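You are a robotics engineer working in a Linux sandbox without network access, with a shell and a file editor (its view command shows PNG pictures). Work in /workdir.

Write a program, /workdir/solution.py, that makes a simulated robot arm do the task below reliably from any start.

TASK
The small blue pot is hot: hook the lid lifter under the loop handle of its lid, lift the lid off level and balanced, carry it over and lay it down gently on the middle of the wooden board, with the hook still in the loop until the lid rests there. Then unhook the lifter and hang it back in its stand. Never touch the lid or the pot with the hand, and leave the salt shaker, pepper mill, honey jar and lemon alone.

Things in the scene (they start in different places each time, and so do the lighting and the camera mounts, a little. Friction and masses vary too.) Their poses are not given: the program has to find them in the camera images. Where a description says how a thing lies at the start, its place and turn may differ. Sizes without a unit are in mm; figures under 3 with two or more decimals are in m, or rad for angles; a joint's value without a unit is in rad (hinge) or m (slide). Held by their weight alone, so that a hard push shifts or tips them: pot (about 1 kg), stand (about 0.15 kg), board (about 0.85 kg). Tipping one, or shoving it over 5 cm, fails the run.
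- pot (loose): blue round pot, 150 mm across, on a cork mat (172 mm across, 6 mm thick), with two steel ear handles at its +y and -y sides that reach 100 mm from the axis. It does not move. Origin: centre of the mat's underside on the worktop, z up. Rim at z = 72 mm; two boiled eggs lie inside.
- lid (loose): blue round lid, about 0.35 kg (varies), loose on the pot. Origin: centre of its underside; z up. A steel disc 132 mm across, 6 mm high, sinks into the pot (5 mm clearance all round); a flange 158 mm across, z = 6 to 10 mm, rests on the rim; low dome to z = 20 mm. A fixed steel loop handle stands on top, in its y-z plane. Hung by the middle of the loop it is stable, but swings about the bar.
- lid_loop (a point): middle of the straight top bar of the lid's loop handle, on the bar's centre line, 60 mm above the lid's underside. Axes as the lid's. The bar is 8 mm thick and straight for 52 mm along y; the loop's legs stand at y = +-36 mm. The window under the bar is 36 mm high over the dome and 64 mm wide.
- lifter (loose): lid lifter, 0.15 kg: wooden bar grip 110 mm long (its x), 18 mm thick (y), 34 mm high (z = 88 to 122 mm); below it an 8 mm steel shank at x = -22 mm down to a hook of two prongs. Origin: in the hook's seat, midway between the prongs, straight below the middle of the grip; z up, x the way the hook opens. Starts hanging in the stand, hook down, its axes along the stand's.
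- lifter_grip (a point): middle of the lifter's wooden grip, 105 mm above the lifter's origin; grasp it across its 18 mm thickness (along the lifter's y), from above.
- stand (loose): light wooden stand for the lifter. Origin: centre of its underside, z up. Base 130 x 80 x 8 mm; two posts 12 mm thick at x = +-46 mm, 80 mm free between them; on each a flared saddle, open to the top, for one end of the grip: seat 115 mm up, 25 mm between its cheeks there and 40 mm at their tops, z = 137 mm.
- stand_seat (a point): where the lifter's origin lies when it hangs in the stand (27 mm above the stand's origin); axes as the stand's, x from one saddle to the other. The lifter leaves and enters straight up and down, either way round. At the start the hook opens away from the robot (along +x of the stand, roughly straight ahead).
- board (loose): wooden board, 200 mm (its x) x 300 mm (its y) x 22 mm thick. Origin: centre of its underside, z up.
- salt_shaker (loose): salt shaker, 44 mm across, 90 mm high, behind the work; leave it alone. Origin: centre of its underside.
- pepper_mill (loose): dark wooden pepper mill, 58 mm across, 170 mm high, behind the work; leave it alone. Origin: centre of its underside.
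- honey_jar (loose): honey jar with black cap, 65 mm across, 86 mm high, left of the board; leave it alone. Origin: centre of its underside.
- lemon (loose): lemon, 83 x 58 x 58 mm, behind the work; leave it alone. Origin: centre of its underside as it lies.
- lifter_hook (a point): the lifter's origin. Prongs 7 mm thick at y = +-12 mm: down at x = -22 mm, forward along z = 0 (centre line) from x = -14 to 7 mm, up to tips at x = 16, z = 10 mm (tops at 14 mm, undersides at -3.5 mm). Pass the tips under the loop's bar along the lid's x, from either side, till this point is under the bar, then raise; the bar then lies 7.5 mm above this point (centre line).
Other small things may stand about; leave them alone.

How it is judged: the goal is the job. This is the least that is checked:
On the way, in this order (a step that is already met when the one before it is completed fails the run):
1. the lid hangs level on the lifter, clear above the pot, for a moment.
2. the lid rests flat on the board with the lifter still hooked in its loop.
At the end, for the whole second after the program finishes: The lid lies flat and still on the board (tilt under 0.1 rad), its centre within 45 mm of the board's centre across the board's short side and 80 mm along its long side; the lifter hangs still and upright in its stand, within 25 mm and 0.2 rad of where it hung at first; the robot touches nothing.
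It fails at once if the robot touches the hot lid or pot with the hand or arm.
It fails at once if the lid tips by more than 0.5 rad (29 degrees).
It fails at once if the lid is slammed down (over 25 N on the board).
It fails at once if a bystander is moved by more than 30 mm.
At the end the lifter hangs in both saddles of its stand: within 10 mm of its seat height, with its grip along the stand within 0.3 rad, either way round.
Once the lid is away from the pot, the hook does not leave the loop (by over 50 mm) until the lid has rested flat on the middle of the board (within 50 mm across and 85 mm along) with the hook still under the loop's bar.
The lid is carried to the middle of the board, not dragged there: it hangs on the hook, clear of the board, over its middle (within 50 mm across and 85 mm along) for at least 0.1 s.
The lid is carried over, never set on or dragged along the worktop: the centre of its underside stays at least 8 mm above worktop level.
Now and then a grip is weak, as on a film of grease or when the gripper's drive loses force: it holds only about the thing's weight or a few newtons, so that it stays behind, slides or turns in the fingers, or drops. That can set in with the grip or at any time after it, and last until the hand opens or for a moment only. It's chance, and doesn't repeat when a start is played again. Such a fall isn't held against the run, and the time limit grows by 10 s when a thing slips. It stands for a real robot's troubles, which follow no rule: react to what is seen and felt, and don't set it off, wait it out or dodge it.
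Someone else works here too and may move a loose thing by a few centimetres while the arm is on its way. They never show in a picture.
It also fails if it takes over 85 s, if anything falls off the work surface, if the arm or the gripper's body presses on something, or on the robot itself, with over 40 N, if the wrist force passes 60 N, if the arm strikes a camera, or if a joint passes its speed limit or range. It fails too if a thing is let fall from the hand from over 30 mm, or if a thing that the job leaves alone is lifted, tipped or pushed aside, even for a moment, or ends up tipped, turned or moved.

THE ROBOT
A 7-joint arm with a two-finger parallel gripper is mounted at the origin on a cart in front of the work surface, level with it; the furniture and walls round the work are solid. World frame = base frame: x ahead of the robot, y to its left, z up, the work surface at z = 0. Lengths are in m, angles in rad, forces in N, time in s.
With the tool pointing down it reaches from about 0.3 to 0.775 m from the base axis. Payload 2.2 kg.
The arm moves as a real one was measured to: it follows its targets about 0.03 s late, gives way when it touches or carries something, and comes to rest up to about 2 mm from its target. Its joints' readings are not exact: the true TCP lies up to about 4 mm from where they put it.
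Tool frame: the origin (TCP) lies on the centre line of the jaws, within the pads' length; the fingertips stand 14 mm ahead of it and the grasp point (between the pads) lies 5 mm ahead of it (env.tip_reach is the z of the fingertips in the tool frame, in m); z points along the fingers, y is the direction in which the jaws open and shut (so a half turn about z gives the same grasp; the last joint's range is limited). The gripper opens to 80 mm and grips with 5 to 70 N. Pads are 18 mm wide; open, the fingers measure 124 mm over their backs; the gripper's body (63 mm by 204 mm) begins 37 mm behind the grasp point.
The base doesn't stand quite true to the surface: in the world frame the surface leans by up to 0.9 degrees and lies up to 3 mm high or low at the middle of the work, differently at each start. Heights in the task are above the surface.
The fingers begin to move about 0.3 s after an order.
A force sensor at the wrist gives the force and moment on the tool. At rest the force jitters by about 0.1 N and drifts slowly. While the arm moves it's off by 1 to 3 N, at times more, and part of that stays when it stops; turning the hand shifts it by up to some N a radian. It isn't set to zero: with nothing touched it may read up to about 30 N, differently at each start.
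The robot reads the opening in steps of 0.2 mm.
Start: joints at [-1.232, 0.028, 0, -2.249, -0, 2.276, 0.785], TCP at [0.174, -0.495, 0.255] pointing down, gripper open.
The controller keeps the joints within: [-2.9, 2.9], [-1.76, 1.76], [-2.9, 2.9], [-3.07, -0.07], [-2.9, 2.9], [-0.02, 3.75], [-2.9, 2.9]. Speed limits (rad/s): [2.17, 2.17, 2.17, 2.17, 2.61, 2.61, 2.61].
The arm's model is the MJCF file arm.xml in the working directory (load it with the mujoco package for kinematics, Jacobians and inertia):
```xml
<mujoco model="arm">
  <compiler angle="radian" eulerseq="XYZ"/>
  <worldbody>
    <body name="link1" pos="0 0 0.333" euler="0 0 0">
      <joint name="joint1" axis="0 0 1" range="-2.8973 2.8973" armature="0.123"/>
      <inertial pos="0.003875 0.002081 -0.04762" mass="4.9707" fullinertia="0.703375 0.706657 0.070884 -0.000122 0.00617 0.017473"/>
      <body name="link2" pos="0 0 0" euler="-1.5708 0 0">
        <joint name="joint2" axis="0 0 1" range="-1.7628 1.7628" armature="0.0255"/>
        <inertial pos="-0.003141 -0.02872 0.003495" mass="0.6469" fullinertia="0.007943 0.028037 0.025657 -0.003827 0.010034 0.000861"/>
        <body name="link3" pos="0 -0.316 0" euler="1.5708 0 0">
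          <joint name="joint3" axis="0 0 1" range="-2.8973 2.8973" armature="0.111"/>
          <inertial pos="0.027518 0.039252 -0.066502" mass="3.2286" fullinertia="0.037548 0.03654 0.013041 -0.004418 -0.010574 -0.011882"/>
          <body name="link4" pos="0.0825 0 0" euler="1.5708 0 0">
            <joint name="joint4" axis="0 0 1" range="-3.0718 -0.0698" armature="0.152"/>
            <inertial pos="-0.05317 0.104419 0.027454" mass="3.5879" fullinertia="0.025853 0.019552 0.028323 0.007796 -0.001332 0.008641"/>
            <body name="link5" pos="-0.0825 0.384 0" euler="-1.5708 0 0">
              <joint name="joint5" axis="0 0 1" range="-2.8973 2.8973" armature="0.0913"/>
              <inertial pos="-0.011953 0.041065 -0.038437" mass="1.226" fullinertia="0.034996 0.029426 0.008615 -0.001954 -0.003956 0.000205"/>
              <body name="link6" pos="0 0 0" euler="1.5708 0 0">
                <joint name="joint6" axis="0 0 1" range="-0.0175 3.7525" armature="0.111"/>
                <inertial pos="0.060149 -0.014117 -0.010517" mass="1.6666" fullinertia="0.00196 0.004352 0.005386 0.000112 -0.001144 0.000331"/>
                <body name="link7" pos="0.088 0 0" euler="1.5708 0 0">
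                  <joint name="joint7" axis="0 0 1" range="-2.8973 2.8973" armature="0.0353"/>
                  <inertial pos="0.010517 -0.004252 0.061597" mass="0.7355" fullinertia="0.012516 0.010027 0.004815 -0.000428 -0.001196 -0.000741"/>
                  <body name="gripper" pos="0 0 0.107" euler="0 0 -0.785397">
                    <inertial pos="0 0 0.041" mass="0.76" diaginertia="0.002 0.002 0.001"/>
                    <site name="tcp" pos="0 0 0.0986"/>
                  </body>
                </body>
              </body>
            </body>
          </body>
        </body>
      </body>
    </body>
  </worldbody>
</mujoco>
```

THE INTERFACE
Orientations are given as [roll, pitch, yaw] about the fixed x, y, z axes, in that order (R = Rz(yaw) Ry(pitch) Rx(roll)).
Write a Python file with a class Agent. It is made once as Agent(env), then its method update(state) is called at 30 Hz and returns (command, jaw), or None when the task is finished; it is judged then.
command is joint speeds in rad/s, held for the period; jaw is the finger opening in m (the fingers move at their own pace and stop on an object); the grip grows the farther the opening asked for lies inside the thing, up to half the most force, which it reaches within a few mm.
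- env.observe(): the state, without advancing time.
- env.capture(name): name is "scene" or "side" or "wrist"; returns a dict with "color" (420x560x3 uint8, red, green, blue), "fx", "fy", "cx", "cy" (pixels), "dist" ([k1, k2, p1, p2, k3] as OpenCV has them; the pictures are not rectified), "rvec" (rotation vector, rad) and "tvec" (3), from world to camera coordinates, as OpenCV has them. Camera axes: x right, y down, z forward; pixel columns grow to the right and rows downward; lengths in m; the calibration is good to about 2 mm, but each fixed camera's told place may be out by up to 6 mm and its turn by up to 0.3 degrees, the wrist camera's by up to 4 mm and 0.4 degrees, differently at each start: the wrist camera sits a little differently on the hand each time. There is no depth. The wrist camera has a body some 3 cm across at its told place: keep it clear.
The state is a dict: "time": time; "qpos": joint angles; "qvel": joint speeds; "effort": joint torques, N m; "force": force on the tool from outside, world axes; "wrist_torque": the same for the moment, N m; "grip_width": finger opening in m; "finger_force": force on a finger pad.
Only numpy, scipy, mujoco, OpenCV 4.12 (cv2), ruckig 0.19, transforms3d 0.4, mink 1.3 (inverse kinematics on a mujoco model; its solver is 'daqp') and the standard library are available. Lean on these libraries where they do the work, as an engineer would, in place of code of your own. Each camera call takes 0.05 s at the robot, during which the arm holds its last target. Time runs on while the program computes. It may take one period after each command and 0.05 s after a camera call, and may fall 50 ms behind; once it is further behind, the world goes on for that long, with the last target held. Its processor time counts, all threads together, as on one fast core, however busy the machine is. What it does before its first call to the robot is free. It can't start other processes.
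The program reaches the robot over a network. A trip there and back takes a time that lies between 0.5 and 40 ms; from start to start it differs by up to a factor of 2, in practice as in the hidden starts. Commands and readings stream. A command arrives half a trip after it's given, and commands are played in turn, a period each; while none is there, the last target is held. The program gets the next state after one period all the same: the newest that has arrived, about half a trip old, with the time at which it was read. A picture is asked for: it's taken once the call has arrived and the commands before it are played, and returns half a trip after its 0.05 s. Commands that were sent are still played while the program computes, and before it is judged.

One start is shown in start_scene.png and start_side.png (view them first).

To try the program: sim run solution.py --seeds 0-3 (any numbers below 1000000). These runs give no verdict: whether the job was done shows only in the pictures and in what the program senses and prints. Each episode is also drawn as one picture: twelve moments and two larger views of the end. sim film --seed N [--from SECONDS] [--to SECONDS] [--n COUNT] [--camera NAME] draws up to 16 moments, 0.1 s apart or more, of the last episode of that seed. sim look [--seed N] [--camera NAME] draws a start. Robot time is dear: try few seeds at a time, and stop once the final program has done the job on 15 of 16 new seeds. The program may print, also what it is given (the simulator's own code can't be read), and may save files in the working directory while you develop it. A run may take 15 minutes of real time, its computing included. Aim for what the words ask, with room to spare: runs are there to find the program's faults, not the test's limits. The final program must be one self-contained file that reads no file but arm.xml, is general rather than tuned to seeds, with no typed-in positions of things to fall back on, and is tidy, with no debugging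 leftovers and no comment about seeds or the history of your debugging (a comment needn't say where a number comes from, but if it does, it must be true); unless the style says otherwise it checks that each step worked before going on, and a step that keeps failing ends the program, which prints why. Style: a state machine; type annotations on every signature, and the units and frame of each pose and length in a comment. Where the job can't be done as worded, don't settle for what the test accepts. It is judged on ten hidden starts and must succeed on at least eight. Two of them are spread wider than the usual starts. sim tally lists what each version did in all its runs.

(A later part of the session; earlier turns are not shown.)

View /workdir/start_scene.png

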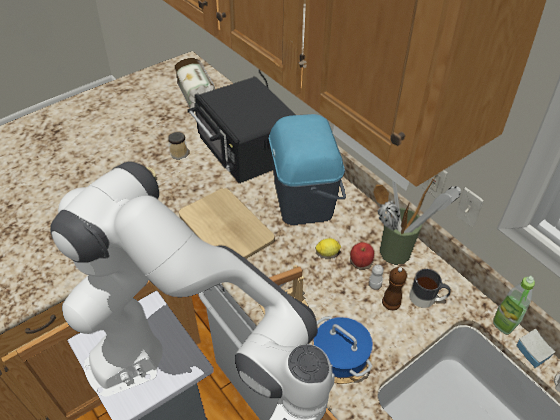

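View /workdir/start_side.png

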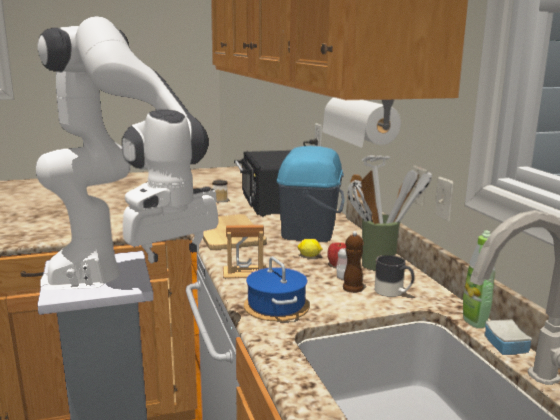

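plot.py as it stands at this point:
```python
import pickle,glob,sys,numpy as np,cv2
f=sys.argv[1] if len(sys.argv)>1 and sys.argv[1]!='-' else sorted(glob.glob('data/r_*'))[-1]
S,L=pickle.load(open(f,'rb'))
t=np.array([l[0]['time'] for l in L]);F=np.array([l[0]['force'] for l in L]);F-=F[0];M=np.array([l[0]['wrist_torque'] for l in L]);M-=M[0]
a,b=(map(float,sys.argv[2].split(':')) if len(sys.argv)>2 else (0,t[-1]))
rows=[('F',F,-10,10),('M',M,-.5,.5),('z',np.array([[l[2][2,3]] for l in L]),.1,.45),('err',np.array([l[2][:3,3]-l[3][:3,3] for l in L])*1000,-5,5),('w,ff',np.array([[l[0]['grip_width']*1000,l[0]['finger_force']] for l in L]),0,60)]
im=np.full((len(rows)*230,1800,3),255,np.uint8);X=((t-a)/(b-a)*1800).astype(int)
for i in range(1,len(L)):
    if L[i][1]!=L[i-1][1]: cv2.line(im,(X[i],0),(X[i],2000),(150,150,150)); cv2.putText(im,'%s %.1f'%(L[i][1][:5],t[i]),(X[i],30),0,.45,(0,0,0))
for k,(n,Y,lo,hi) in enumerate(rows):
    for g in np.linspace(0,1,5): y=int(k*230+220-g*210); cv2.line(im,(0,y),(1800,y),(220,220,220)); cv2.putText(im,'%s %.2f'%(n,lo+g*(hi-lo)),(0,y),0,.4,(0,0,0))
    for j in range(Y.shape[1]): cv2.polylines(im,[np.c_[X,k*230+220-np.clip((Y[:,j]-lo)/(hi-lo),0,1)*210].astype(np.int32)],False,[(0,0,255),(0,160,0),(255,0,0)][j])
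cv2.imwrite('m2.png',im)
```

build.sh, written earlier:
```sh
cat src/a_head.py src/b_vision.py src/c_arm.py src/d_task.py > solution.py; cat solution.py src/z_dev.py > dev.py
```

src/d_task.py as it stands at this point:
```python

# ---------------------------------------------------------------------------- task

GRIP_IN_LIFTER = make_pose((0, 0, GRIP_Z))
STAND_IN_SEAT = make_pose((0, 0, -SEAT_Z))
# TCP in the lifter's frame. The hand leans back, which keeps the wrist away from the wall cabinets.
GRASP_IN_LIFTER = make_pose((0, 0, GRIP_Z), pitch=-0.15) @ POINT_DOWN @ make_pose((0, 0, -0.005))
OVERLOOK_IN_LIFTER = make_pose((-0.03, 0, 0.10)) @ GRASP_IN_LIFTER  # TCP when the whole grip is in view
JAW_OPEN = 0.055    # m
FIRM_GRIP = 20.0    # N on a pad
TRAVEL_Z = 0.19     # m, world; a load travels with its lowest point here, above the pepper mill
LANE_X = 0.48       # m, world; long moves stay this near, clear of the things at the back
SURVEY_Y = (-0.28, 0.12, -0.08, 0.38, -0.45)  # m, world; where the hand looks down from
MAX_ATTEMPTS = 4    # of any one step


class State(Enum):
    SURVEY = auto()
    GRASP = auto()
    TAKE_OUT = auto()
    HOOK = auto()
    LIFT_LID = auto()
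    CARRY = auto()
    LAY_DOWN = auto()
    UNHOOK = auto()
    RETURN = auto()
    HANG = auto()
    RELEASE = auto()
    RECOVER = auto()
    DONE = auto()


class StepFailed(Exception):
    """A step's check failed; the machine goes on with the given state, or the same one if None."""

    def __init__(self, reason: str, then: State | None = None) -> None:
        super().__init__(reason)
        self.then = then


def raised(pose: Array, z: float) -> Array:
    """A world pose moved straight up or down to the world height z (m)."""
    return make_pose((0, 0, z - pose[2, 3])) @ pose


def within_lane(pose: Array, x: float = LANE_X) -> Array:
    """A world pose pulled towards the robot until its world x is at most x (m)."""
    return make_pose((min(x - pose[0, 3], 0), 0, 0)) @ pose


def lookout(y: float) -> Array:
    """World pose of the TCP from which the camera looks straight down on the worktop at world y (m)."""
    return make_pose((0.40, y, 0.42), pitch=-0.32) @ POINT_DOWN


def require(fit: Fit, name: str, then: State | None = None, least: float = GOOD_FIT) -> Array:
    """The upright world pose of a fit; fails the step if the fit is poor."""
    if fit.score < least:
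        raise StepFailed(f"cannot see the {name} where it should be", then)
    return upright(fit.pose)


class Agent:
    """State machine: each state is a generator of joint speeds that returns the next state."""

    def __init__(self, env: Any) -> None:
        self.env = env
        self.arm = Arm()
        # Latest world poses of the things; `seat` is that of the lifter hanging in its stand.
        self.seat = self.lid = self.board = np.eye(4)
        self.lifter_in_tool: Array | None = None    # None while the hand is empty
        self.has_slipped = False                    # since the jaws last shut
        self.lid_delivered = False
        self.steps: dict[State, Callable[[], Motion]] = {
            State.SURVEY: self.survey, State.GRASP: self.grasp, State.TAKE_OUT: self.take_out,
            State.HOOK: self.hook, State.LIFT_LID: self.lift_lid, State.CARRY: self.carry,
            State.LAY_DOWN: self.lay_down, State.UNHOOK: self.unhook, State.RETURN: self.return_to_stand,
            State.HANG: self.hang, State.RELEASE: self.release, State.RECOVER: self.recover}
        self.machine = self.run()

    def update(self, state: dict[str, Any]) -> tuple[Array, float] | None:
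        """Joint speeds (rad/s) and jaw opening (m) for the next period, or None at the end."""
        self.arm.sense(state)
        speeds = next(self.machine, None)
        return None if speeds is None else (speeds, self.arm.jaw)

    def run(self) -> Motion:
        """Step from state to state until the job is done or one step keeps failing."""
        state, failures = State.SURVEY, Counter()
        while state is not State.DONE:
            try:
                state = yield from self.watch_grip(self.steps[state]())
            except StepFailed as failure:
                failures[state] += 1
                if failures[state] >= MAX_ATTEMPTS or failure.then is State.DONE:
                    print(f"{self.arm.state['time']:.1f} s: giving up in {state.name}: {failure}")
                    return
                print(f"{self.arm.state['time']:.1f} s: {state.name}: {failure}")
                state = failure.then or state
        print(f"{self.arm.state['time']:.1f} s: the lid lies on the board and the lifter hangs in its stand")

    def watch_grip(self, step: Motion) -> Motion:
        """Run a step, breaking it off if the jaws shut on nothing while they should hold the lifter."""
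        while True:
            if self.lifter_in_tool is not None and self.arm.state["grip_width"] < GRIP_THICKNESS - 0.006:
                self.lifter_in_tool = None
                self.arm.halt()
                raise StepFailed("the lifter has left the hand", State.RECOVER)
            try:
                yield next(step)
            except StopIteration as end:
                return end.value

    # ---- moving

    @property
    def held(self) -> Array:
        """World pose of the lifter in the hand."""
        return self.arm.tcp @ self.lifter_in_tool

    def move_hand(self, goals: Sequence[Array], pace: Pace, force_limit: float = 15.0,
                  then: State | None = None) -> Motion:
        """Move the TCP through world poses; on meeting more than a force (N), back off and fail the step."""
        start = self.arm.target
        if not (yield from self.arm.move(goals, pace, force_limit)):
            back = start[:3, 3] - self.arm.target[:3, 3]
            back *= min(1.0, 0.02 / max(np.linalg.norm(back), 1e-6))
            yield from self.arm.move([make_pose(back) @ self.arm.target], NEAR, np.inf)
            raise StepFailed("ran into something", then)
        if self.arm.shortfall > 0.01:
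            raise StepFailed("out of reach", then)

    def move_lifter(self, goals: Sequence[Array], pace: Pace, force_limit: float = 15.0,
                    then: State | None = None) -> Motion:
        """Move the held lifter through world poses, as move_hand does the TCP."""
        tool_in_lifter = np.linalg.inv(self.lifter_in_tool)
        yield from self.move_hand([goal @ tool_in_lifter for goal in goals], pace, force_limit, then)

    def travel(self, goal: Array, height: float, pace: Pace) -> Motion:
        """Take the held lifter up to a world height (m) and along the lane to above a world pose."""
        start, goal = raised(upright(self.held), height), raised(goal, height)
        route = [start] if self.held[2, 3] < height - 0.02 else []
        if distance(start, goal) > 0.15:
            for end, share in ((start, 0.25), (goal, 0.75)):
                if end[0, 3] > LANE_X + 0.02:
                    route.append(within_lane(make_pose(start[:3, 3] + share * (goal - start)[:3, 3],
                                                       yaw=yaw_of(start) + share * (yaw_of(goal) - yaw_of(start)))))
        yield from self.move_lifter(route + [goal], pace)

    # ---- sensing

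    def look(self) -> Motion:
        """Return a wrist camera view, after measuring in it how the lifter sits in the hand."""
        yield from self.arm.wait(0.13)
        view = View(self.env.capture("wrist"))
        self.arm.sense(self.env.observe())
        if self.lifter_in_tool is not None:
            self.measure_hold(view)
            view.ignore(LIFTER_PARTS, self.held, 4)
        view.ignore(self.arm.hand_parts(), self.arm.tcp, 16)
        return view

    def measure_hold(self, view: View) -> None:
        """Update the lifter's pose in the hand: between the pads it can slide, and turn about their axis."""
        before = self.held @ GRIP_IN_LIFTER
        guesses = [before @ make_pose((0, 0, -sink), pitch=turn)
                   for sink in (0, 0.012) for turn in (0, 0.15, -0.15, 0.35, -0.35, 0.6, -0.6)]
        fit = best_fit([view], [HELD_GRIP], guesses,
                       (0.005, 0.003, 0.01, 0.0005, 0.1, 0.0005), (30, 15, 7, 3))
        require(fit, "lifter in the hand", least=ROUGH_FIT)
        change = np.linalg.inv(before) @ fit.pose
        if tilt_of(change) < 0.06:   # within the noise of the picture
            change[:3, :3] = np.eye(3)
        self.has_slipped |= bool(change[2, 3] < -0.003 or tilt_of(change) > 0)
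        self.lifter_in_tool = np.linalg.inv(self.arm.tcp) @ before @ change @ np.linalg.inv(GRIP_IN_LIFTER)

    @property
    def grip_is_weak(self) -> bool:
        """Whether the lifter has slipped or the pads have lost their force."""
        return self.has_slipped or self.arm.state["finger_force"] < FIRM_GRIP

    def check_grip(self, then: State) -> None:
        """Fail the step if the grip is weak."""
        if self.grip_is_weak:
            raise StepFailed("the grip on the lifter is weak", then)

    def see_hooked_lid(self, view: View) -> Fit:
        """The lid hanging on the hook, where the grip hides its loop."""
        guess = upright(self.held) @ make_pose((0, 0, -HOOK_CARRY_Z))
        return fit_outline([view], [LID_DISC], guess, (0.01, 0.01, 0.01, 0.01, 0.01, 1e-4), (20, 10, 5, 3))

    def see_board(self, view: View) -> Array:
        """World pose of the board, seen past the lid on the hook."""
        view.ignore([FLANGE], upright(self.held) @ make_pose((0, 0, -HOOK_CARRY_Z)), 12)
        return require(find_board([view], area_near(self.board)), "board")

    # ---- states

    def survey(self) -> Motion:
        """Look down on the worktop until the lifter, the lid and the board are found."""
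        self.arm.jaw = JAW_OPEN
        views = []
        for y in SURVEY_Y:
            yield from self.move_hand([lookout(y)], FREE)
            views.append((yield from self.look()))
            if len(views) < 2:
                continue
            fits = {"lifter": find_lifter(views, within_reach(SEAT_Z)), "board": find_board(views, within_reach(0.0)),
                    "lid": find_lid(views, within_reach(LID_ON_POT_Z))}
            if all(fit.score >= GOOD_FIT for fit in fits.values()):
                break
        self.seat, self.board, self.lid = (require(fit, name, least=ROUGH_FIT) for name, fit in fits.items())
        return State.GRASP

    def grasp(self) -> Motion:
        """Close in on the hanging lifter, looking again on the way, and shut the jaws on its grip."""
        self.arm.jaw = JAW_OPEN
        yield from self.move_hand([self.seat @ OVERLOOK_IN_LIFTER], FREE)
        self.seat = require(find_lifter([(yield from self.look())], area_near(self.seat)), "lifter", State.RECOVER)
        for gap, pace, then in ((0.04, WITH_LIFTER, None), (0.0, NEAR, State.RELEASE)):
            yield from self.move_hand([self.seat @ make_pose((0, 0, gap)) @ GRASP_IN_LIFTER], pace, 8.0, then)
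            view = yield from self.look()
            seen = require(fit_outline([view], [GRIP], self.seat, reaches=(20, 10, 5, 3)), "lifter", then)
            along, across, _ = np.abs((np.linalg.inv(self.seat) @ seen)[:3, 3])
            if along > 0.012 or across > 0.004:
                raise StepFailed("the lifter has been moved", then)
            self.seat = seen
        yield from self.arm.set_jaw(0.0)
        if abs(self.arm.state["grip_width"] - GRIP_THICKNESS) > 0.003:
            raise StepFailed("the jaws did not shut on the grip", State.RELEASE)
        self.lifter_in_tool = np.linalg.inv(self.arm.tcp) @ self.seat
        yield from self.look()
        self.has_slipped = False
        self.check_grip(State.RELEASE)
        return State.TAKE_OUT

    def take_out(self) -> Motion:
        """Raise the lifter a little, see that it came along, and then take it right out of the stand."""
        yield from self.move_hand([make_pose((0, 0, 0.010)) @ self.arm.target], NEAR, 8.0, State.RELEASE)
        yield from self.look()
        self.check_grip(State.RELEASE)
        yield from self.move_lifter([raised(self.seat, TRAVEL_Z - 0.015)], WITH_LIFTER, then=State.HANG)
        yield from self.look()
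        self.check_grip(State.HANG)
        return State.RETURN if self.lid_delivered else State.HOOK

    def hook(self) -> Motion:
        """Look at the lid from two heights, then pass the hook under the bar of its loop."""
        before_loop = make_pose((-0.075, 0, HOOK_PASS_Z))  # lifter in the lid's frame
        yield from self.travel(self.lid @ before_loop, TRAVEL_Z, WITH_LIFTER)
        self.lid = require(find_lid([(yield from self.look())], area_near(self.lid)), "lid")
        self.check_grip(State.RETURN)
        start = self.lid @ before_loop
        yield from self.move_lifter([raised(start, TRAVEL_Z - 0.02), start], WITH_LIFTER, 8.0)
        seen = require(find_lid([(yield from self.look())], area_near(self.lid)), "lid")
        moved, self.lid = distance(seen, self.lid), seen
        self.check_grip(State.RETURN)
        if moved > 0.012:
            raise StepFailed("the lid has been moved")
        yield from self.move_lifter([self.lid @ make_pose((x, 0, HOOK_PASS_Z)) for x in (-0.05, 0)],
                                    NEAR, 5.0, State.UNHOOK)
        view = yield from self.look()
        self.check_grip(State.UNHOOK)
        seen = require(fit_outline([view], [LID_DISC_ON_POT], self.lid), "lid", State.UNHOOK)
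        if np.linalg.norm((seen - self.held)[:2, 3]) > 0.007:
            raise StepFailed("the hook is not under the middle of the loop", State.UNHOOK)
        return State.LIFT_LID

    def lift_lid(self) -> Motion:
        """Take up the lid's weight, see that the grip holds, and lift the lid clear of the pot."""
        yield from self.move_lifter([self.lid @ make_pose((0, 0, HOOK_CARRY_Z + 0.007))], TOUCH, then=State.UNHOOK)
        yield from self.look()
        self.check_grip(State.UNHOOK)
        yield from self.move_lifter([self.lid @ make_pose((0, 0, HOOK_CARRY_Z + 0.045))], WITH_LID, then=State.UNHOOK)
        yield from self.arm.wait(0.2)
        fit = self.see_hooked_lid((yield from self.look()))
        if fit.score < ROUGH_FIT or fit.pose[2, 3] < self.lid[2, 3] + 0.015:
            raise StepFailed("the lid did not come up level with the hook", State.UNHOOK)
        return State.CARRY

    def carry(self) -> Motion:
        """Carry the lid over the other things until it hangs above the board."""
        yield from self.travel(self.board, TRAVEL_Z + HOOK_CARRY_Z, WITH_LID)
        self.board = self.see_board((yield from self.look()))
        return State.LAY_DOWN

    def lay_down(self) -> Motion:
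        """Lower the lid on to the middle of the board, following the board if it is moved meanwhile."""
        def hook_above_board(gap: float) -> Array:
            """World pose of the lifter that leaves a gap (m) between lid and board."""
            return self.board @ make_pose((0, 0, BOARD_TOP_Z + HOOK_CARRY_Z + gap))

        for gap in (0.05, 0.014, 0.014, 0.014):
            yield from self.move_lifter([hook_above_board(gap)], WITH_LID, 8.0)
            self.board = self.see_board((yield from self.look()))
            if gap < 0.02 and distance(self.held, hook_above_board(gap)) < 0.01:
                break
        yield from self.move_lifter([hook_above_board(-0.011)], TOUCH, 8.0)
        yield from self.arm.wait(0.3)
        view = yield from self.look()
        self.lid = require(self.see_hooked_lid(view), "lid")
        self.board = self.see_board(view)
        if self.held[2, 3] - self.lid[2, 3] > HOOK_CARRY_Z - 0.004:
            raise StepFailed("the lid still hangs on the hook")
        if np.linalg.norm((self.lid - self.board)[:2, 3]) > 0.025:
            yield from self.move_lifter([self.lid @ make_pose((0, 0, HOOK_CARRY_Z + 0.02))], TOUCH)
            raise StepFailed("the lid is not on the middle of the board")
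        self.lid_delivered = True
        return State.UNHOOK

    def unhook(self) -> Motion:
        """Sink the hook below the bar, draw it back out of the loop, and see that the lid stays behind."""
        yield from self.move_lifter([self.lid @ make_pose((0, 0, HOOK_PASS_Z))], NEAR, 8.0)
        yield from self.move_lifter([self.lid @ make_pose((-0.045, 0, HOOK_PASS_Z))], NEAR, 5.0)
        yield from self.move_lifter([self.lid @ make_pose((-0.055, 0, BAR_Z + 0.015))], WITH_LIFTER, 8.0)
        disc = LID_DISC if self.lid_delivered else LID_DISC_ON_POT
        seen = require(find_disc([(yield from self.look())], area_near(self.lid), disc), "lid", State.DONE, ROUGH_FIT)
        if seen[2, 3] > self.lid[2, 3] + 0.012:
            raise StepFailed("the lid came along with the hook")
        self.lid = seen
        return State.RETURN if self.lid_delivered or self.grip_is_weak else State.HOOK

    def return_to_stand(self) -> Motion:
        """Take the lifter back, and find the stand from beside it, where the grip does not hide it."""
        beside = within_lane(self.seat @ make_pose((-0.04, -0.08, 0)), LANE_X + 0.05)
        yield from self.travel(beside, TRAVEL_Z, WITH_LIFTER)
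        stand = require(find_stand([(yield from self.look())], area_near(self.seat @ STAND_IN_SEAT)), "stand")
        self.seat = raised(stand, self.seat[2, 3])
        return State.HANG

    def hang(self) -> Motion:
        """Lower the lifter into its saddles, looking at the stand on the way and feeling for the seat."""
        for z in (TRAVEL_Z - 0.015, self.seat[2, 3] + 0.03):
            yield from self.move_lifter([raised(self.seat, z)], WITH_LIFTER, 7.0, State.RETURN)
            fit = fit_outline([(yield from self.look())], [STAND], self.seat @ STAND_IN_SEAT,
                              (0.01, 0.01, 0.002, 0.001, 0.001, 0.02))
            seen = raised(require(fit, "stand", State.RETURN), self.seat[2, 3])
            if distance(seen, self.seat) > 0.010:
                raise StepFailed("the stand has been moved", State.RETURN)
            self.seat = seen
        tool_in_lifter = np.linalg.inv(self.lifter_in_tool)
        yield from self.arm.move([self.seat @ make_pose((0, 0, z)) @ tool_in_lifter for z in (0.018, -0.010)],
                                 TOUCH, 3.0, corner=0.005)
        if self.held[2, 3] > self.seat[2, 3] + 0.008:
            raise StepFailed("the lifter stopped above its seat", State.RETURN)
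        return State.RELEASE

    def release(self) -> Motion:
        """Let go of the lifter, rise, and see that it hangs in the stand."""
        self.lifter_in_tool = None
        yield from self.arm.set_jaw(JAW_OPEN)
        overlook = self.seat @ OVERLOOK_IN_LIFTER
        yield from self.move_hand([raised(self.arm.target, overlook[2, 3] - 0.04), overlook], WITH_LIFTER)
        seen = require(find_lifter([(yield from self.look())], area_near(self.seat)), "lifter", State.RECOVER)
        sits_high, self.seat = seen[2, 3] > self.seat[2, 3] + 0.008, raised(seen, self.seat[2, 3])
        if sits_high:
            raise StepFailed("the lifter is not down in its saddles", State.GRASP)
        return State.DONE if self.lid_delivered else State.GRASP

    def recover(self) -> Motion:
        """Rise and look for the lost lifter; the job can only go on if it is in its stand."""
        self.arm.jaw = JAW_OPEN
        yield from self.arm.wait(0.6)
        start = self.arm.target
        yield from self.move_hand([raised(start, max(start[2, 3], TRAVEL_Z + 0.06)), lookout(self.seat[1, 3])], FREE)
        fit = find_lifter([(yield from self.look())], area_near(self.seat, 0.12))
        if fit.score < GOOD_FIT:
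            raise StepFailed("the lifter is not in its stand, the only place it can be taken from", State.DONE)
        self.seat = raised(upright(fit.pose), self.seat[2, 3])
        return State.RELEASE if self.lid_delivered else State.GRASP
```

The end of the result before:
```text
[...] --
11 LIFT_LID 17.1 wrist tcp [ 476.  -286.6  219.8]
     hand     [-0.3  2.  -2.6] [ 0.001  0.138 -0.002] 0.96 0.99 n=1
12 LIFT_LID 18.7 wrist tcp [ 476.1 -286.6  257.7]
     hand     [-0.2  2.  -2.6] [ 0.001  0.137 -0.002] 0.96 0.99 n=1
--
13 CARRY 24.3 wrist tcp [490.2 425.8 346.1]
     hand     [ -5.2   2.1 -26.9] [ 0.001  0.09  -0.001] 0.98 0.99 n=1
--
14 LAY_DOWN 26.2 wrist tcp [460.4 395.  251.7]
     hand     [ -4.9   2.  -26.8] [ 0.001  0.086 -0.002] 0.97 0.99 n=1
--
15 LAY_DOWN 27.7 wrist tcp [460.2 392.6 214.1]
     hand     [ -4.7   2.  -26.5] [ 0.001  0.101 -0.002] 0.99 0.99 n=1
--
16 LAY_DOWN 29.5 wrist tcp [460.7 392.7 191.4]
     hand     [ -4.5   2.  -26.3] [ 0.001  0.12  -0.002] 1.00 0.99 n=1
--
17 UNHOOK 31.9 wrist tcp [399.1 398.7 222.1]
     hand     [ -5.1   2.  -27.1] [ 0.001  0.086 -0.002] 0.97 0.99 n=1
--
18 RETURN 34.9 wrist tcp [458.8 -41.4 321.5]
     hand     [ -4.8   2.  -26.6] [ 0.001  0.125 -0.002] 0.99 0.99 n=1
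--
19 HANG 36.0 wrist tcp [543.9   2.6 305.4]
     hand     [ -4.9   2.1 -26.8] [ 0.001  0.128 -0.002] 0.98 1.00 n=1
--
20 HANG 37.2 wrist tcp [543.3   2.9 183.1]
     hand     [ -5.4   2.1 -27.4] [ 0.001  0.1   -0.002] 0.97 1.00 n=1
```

```bash
cd /workdir; python rep.py data/r_1799218536_d314.pkl 2:14 | sed -n 7,34p; python plot.py data/r_1799218536_d314.pkl 7:16
```

View /workdir/m.png

View /workdir/m2.png

```text
2 GRASP 5.3 wrist tcp [472.5 -23.8 236.2]
     grip     [498.6 -24.1  26.2] [0.001 0.    0.074] 1.00 0.95 n=1
3 GRASP 6.3 wrist tcp [498.4 -24.9 176. ]
     grip     [498.  -24.8  26.1] [-0.     0.     0.072] 1.00 0.93 n=1
4 GRASP 7.4 wrist tcp [497.7 -25.5 135.7]
     grip     [497.9 -25.1  27.1] [ 0.    -0.     0.074] 0.99 0.96 n=1
5 GRASP 8.4 wrist tcp [497.7 -25.4 135.7]
     hand     [-0.1 -0.6 -3.8] [0.002 0.14  0.002] 0.97 0.94 n=1
6 TAKE_OUT 9.1 wrist tcp [497.1 -25.2 145.7]
     hand     [-0.3 -0.5 -3.9] [0.002 0.133 0.002] 0.97 0.94 n=1
7 TAKE_OUT 10.4 wrist tcp [497.6 -23.8 283.4]
     hand     [-1.1 -0.6 -8. ] [0.002 0.135 0.002] 0.91 0.96 n=1
8 HANG 11.0 wrist tcp [498.1 -23.8 287.3]
     hand     [-1.1 -0.6 -8. ] [0.002 0.135 0.002] 0.92 0.97 n=1
     stand    [500.1 -22.8  -1.5] [ 0.    -0.     0.073] 0.97 1.00 n=1
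9 HANG 12.2 wrist tcp [500.1 -22.9 169.2]
     hand     [-1.2 -0.6 -7.8] [0.002 0.136 0.002] 0.96 0.94 n=1
     stand    [499.3 -24.5   0.8] [ 0.    -0.001  0.073] 0.87 0.99 n=1
10 RELEASE 15.9 wrist tcp [468.  -26.  236.5]
     grip     [500.9 -23.6  26. ] [0.    0.    0.067] 0.99 0.96 n=1
11 GRASP 16.3 wrist tcp [469.7 -26.  237.3]
     grip     [500.8 -23.6  25.9] [0.    0.    0.068] 1.00 0.96 n=1
12 GRASP 17.3 wrist tcp [500.8 -24.6 175.8]
     grip     [500.3 -24.   26.1] [ 0.    -0.     0.066] 0.99 0.94 n=1
13 GRASP 18.4 wrist tcp [499.9 -24.8 135.7]
     grip     [500.1 -24.4  27.3] [ 0.    -0.     0.068] 0.99 0.96 n=1
14 GRASP 19.4 wrist tcp [499.9 -24.8 135.7]
     hand     [-0.2 -0.6 -3.9] [0.002 0.135 0.002] 0.99 0.94 n=1
```

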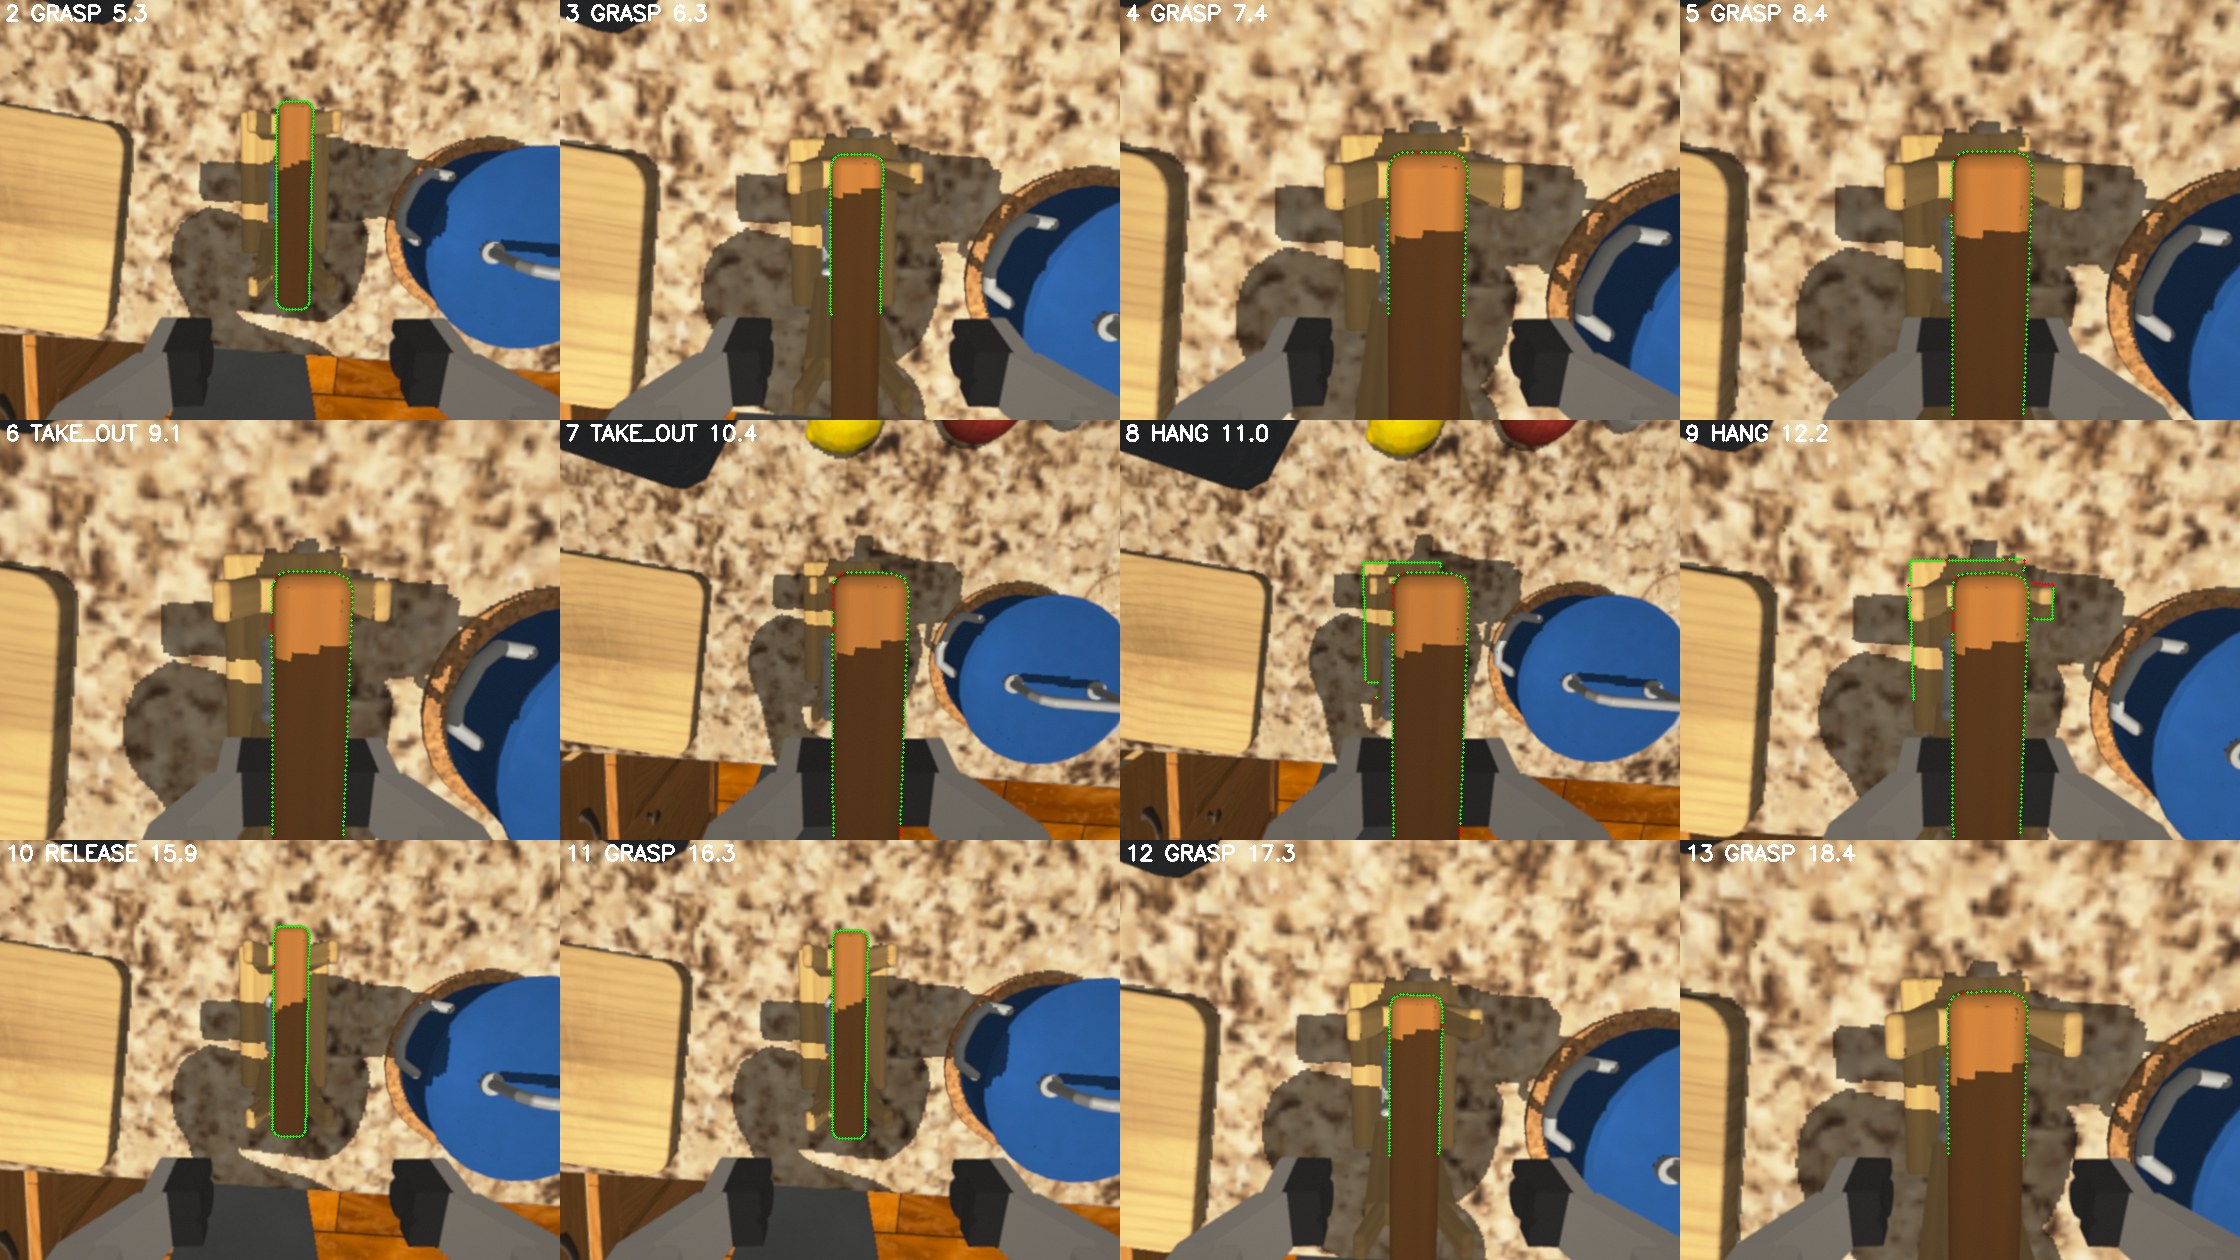

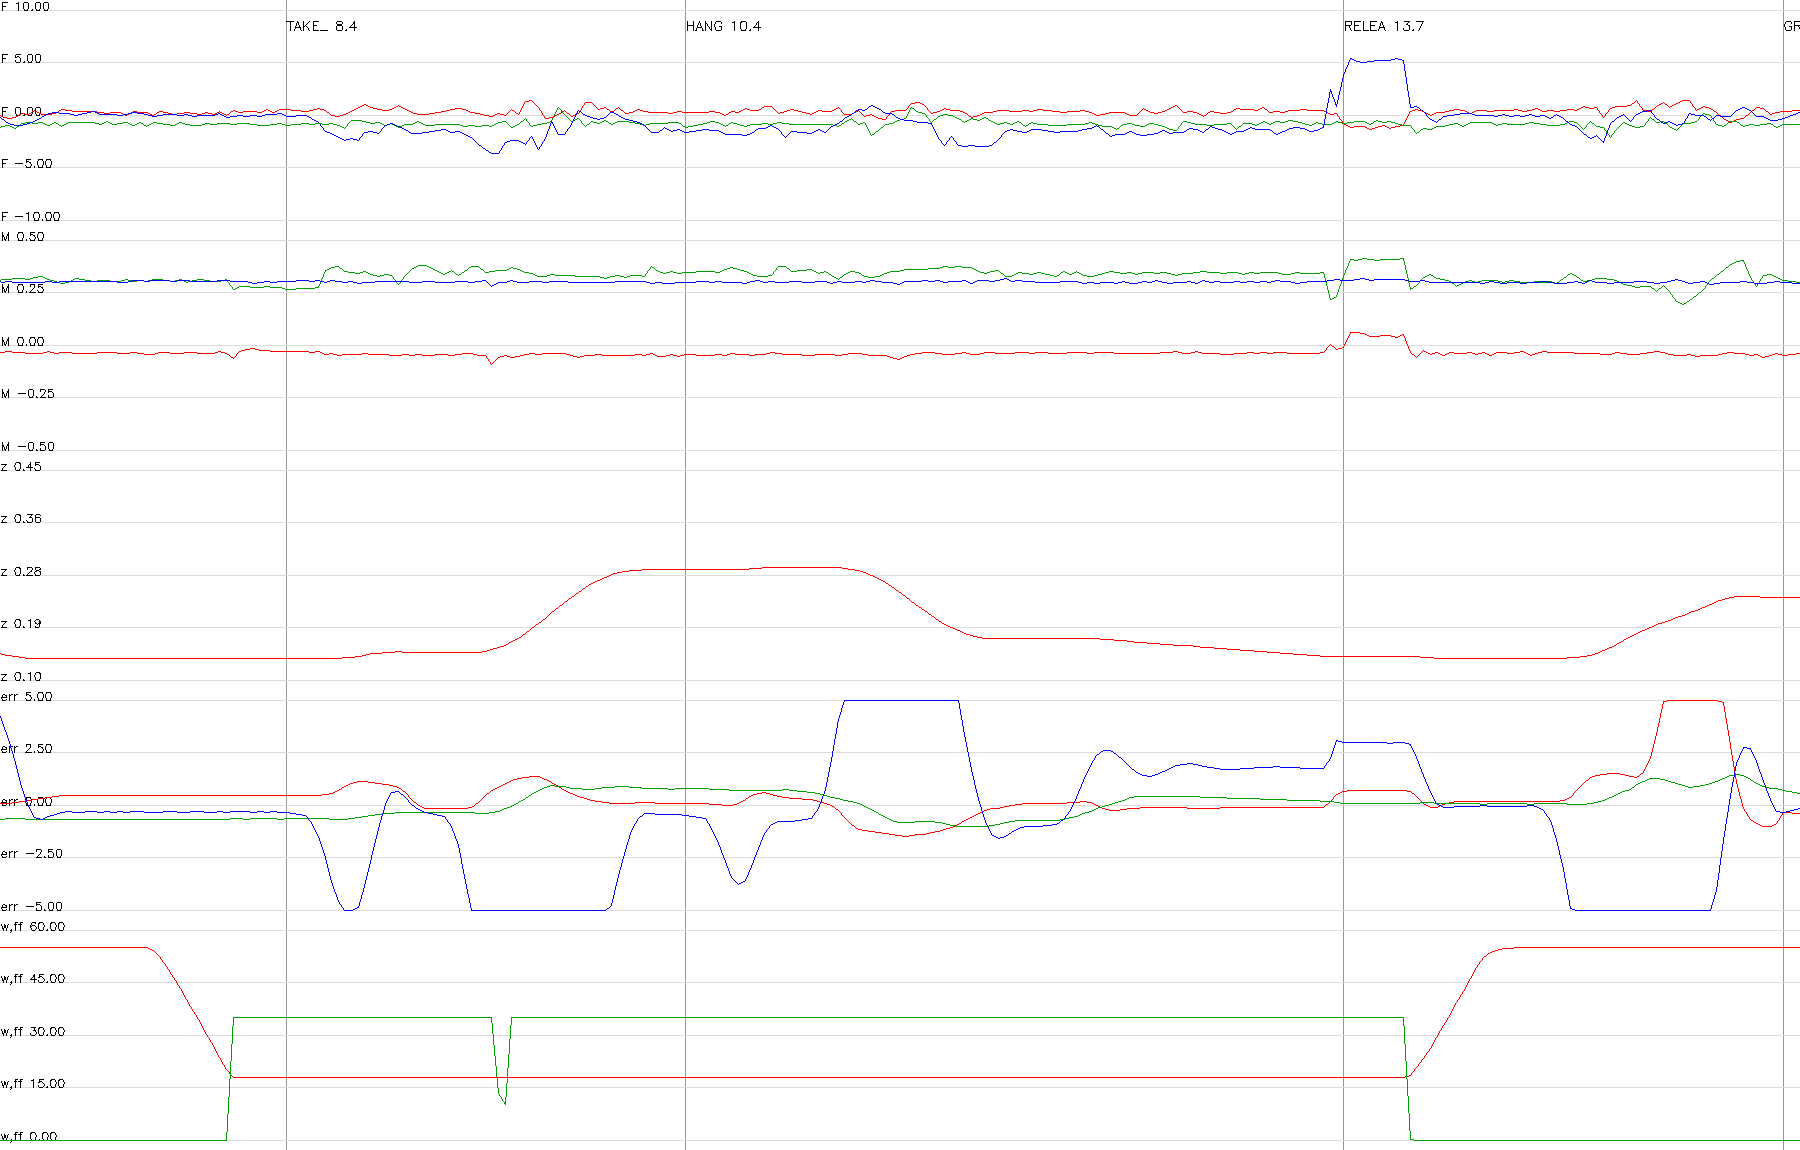

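```bash
cd /workdir; python - <<'E'
def rep(a,b):
    global s
    assert a in s,a
    s=s.replace(a,b)
s=open('src/d_task.py').read()
rep('''        require(fit, "lifter in the hand", least=ROUGH_FIT)
''','''        if fit.score < ROUGH_FIT:    # not where it was, nor anywhere near
            self.has_slipped = True
            return
''')
rep('''self.move_hand([make_pose((0, 0, 0.010)) @ self.arm.target], NEAR''','''self.move_lifter([make_pose((0, 0, 0.010)) @ self.seat], NEAR''')
open('src/d_task.py','w').write(s)
E
sh build.sh; python rep.py old/r_1799218266_a607.pkl 0:12 | grep -B2 -A1 disc | head -40
```

View /workdir/m.png

```text
     grip     [ 406.9 -403.6   12.4] [-0.     0.    -0.099] 1.00 0.99 n=1
     board    [456.9 337.2   2.2] [ 0.001 -0.    -0.084] 0.97 1.00 n=1
     disc     [488.5 -16.2  60.6] [ 0.001 -0.    -0.   ] 0.60 0.93 n=2
     lid+loop [490.3 -17.2  58.7] [ 0.001  0.004 -0.413] 0.55 0.93 n=1
--
8 HOOK 13.2 wrist tcp [420.5  12.3 297.9]
     hand     [ 0.   0.8 -3.7] [-0.     0.142 -0.003] 0.95 0.99 n=1
     disc     [489.4 -18.1  60.6] [ 0.    -0.    -0.413] 1.00 0.93 n=1
     lid+loop [489.7 -18.2  60.5] [ 0.     0.004 -0.445] 0.97 0.93 n=1
9 HOOK 14.4 wrist tcp [421.4  14.2 201.3]
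     hand     [ 0.   0.8 -3.6] [-0.     0.144 -0.003] 0.95 0.99 n=1
     disc     [488.9 -19.   61.9] [ 0.     0.    -0.445] 1.00 0.92 n=1
     lid+loop [489.3 -19.2  62.1] [ 0.002  0.007 -0.443] 0.91 0.92 n=1
10 HOOK 15.9 wrist tcp [488.9 -20.2 202.7]
     hand     [ 0.   0.8 -3.5] [-0.     0.144 -0.003] 0.98 0.99 n=1
     disc     [488.9 -18.3  62.1] [ 0.     0.    -0.452] 1.00 0.93 n=1
11 LIFT_LID 17.4 wrist tcp [488.  -20.4 227.2]
--
12 LIFT_LID 19.0 wrist tcp [488.2 -20.4 265. ]
     hand     [ 0.   0.8 -3.5] [-0.     0.144 -0.003] 0.95 0.99 n=1
     disc     [488.  -18.8 101.2] [-0.002 -0.001 -0.444] 1.00 0.95 n=1
13 CARRY 23.0 wrist tcp [456.  336.3 348. ]
--
16 LAY_DOWN 28.3 wrist tcp [455.1 333.9 173.3]
     hand     [ 0.   0.8 -3.6] [-0.     0.144 -0.003] 0.96 0.99 n=1
     disc     [453.1 335.8  21.4] [ 0.005 -0.001 -0.085] 1.00 0.94 n=1
     board    [456.2 334.    1.7] [-0.     0.001 -0.087] 0.98 1.00 n=1
17 UNHOOK 30.7 wrist tcp [397.7 339.4 204.5]
     hand     [-0.1  0.8 -3.6] [-0.     0.145 -0.003] 0.95 0.99 n=1
     disc     [453.3 335.4  20.7] [-0.    -0.    -0.085] 1.00 0.96 n=1
18 HANG 34.8 wrist tcp [ 357.6 -477.6  297. ]
```

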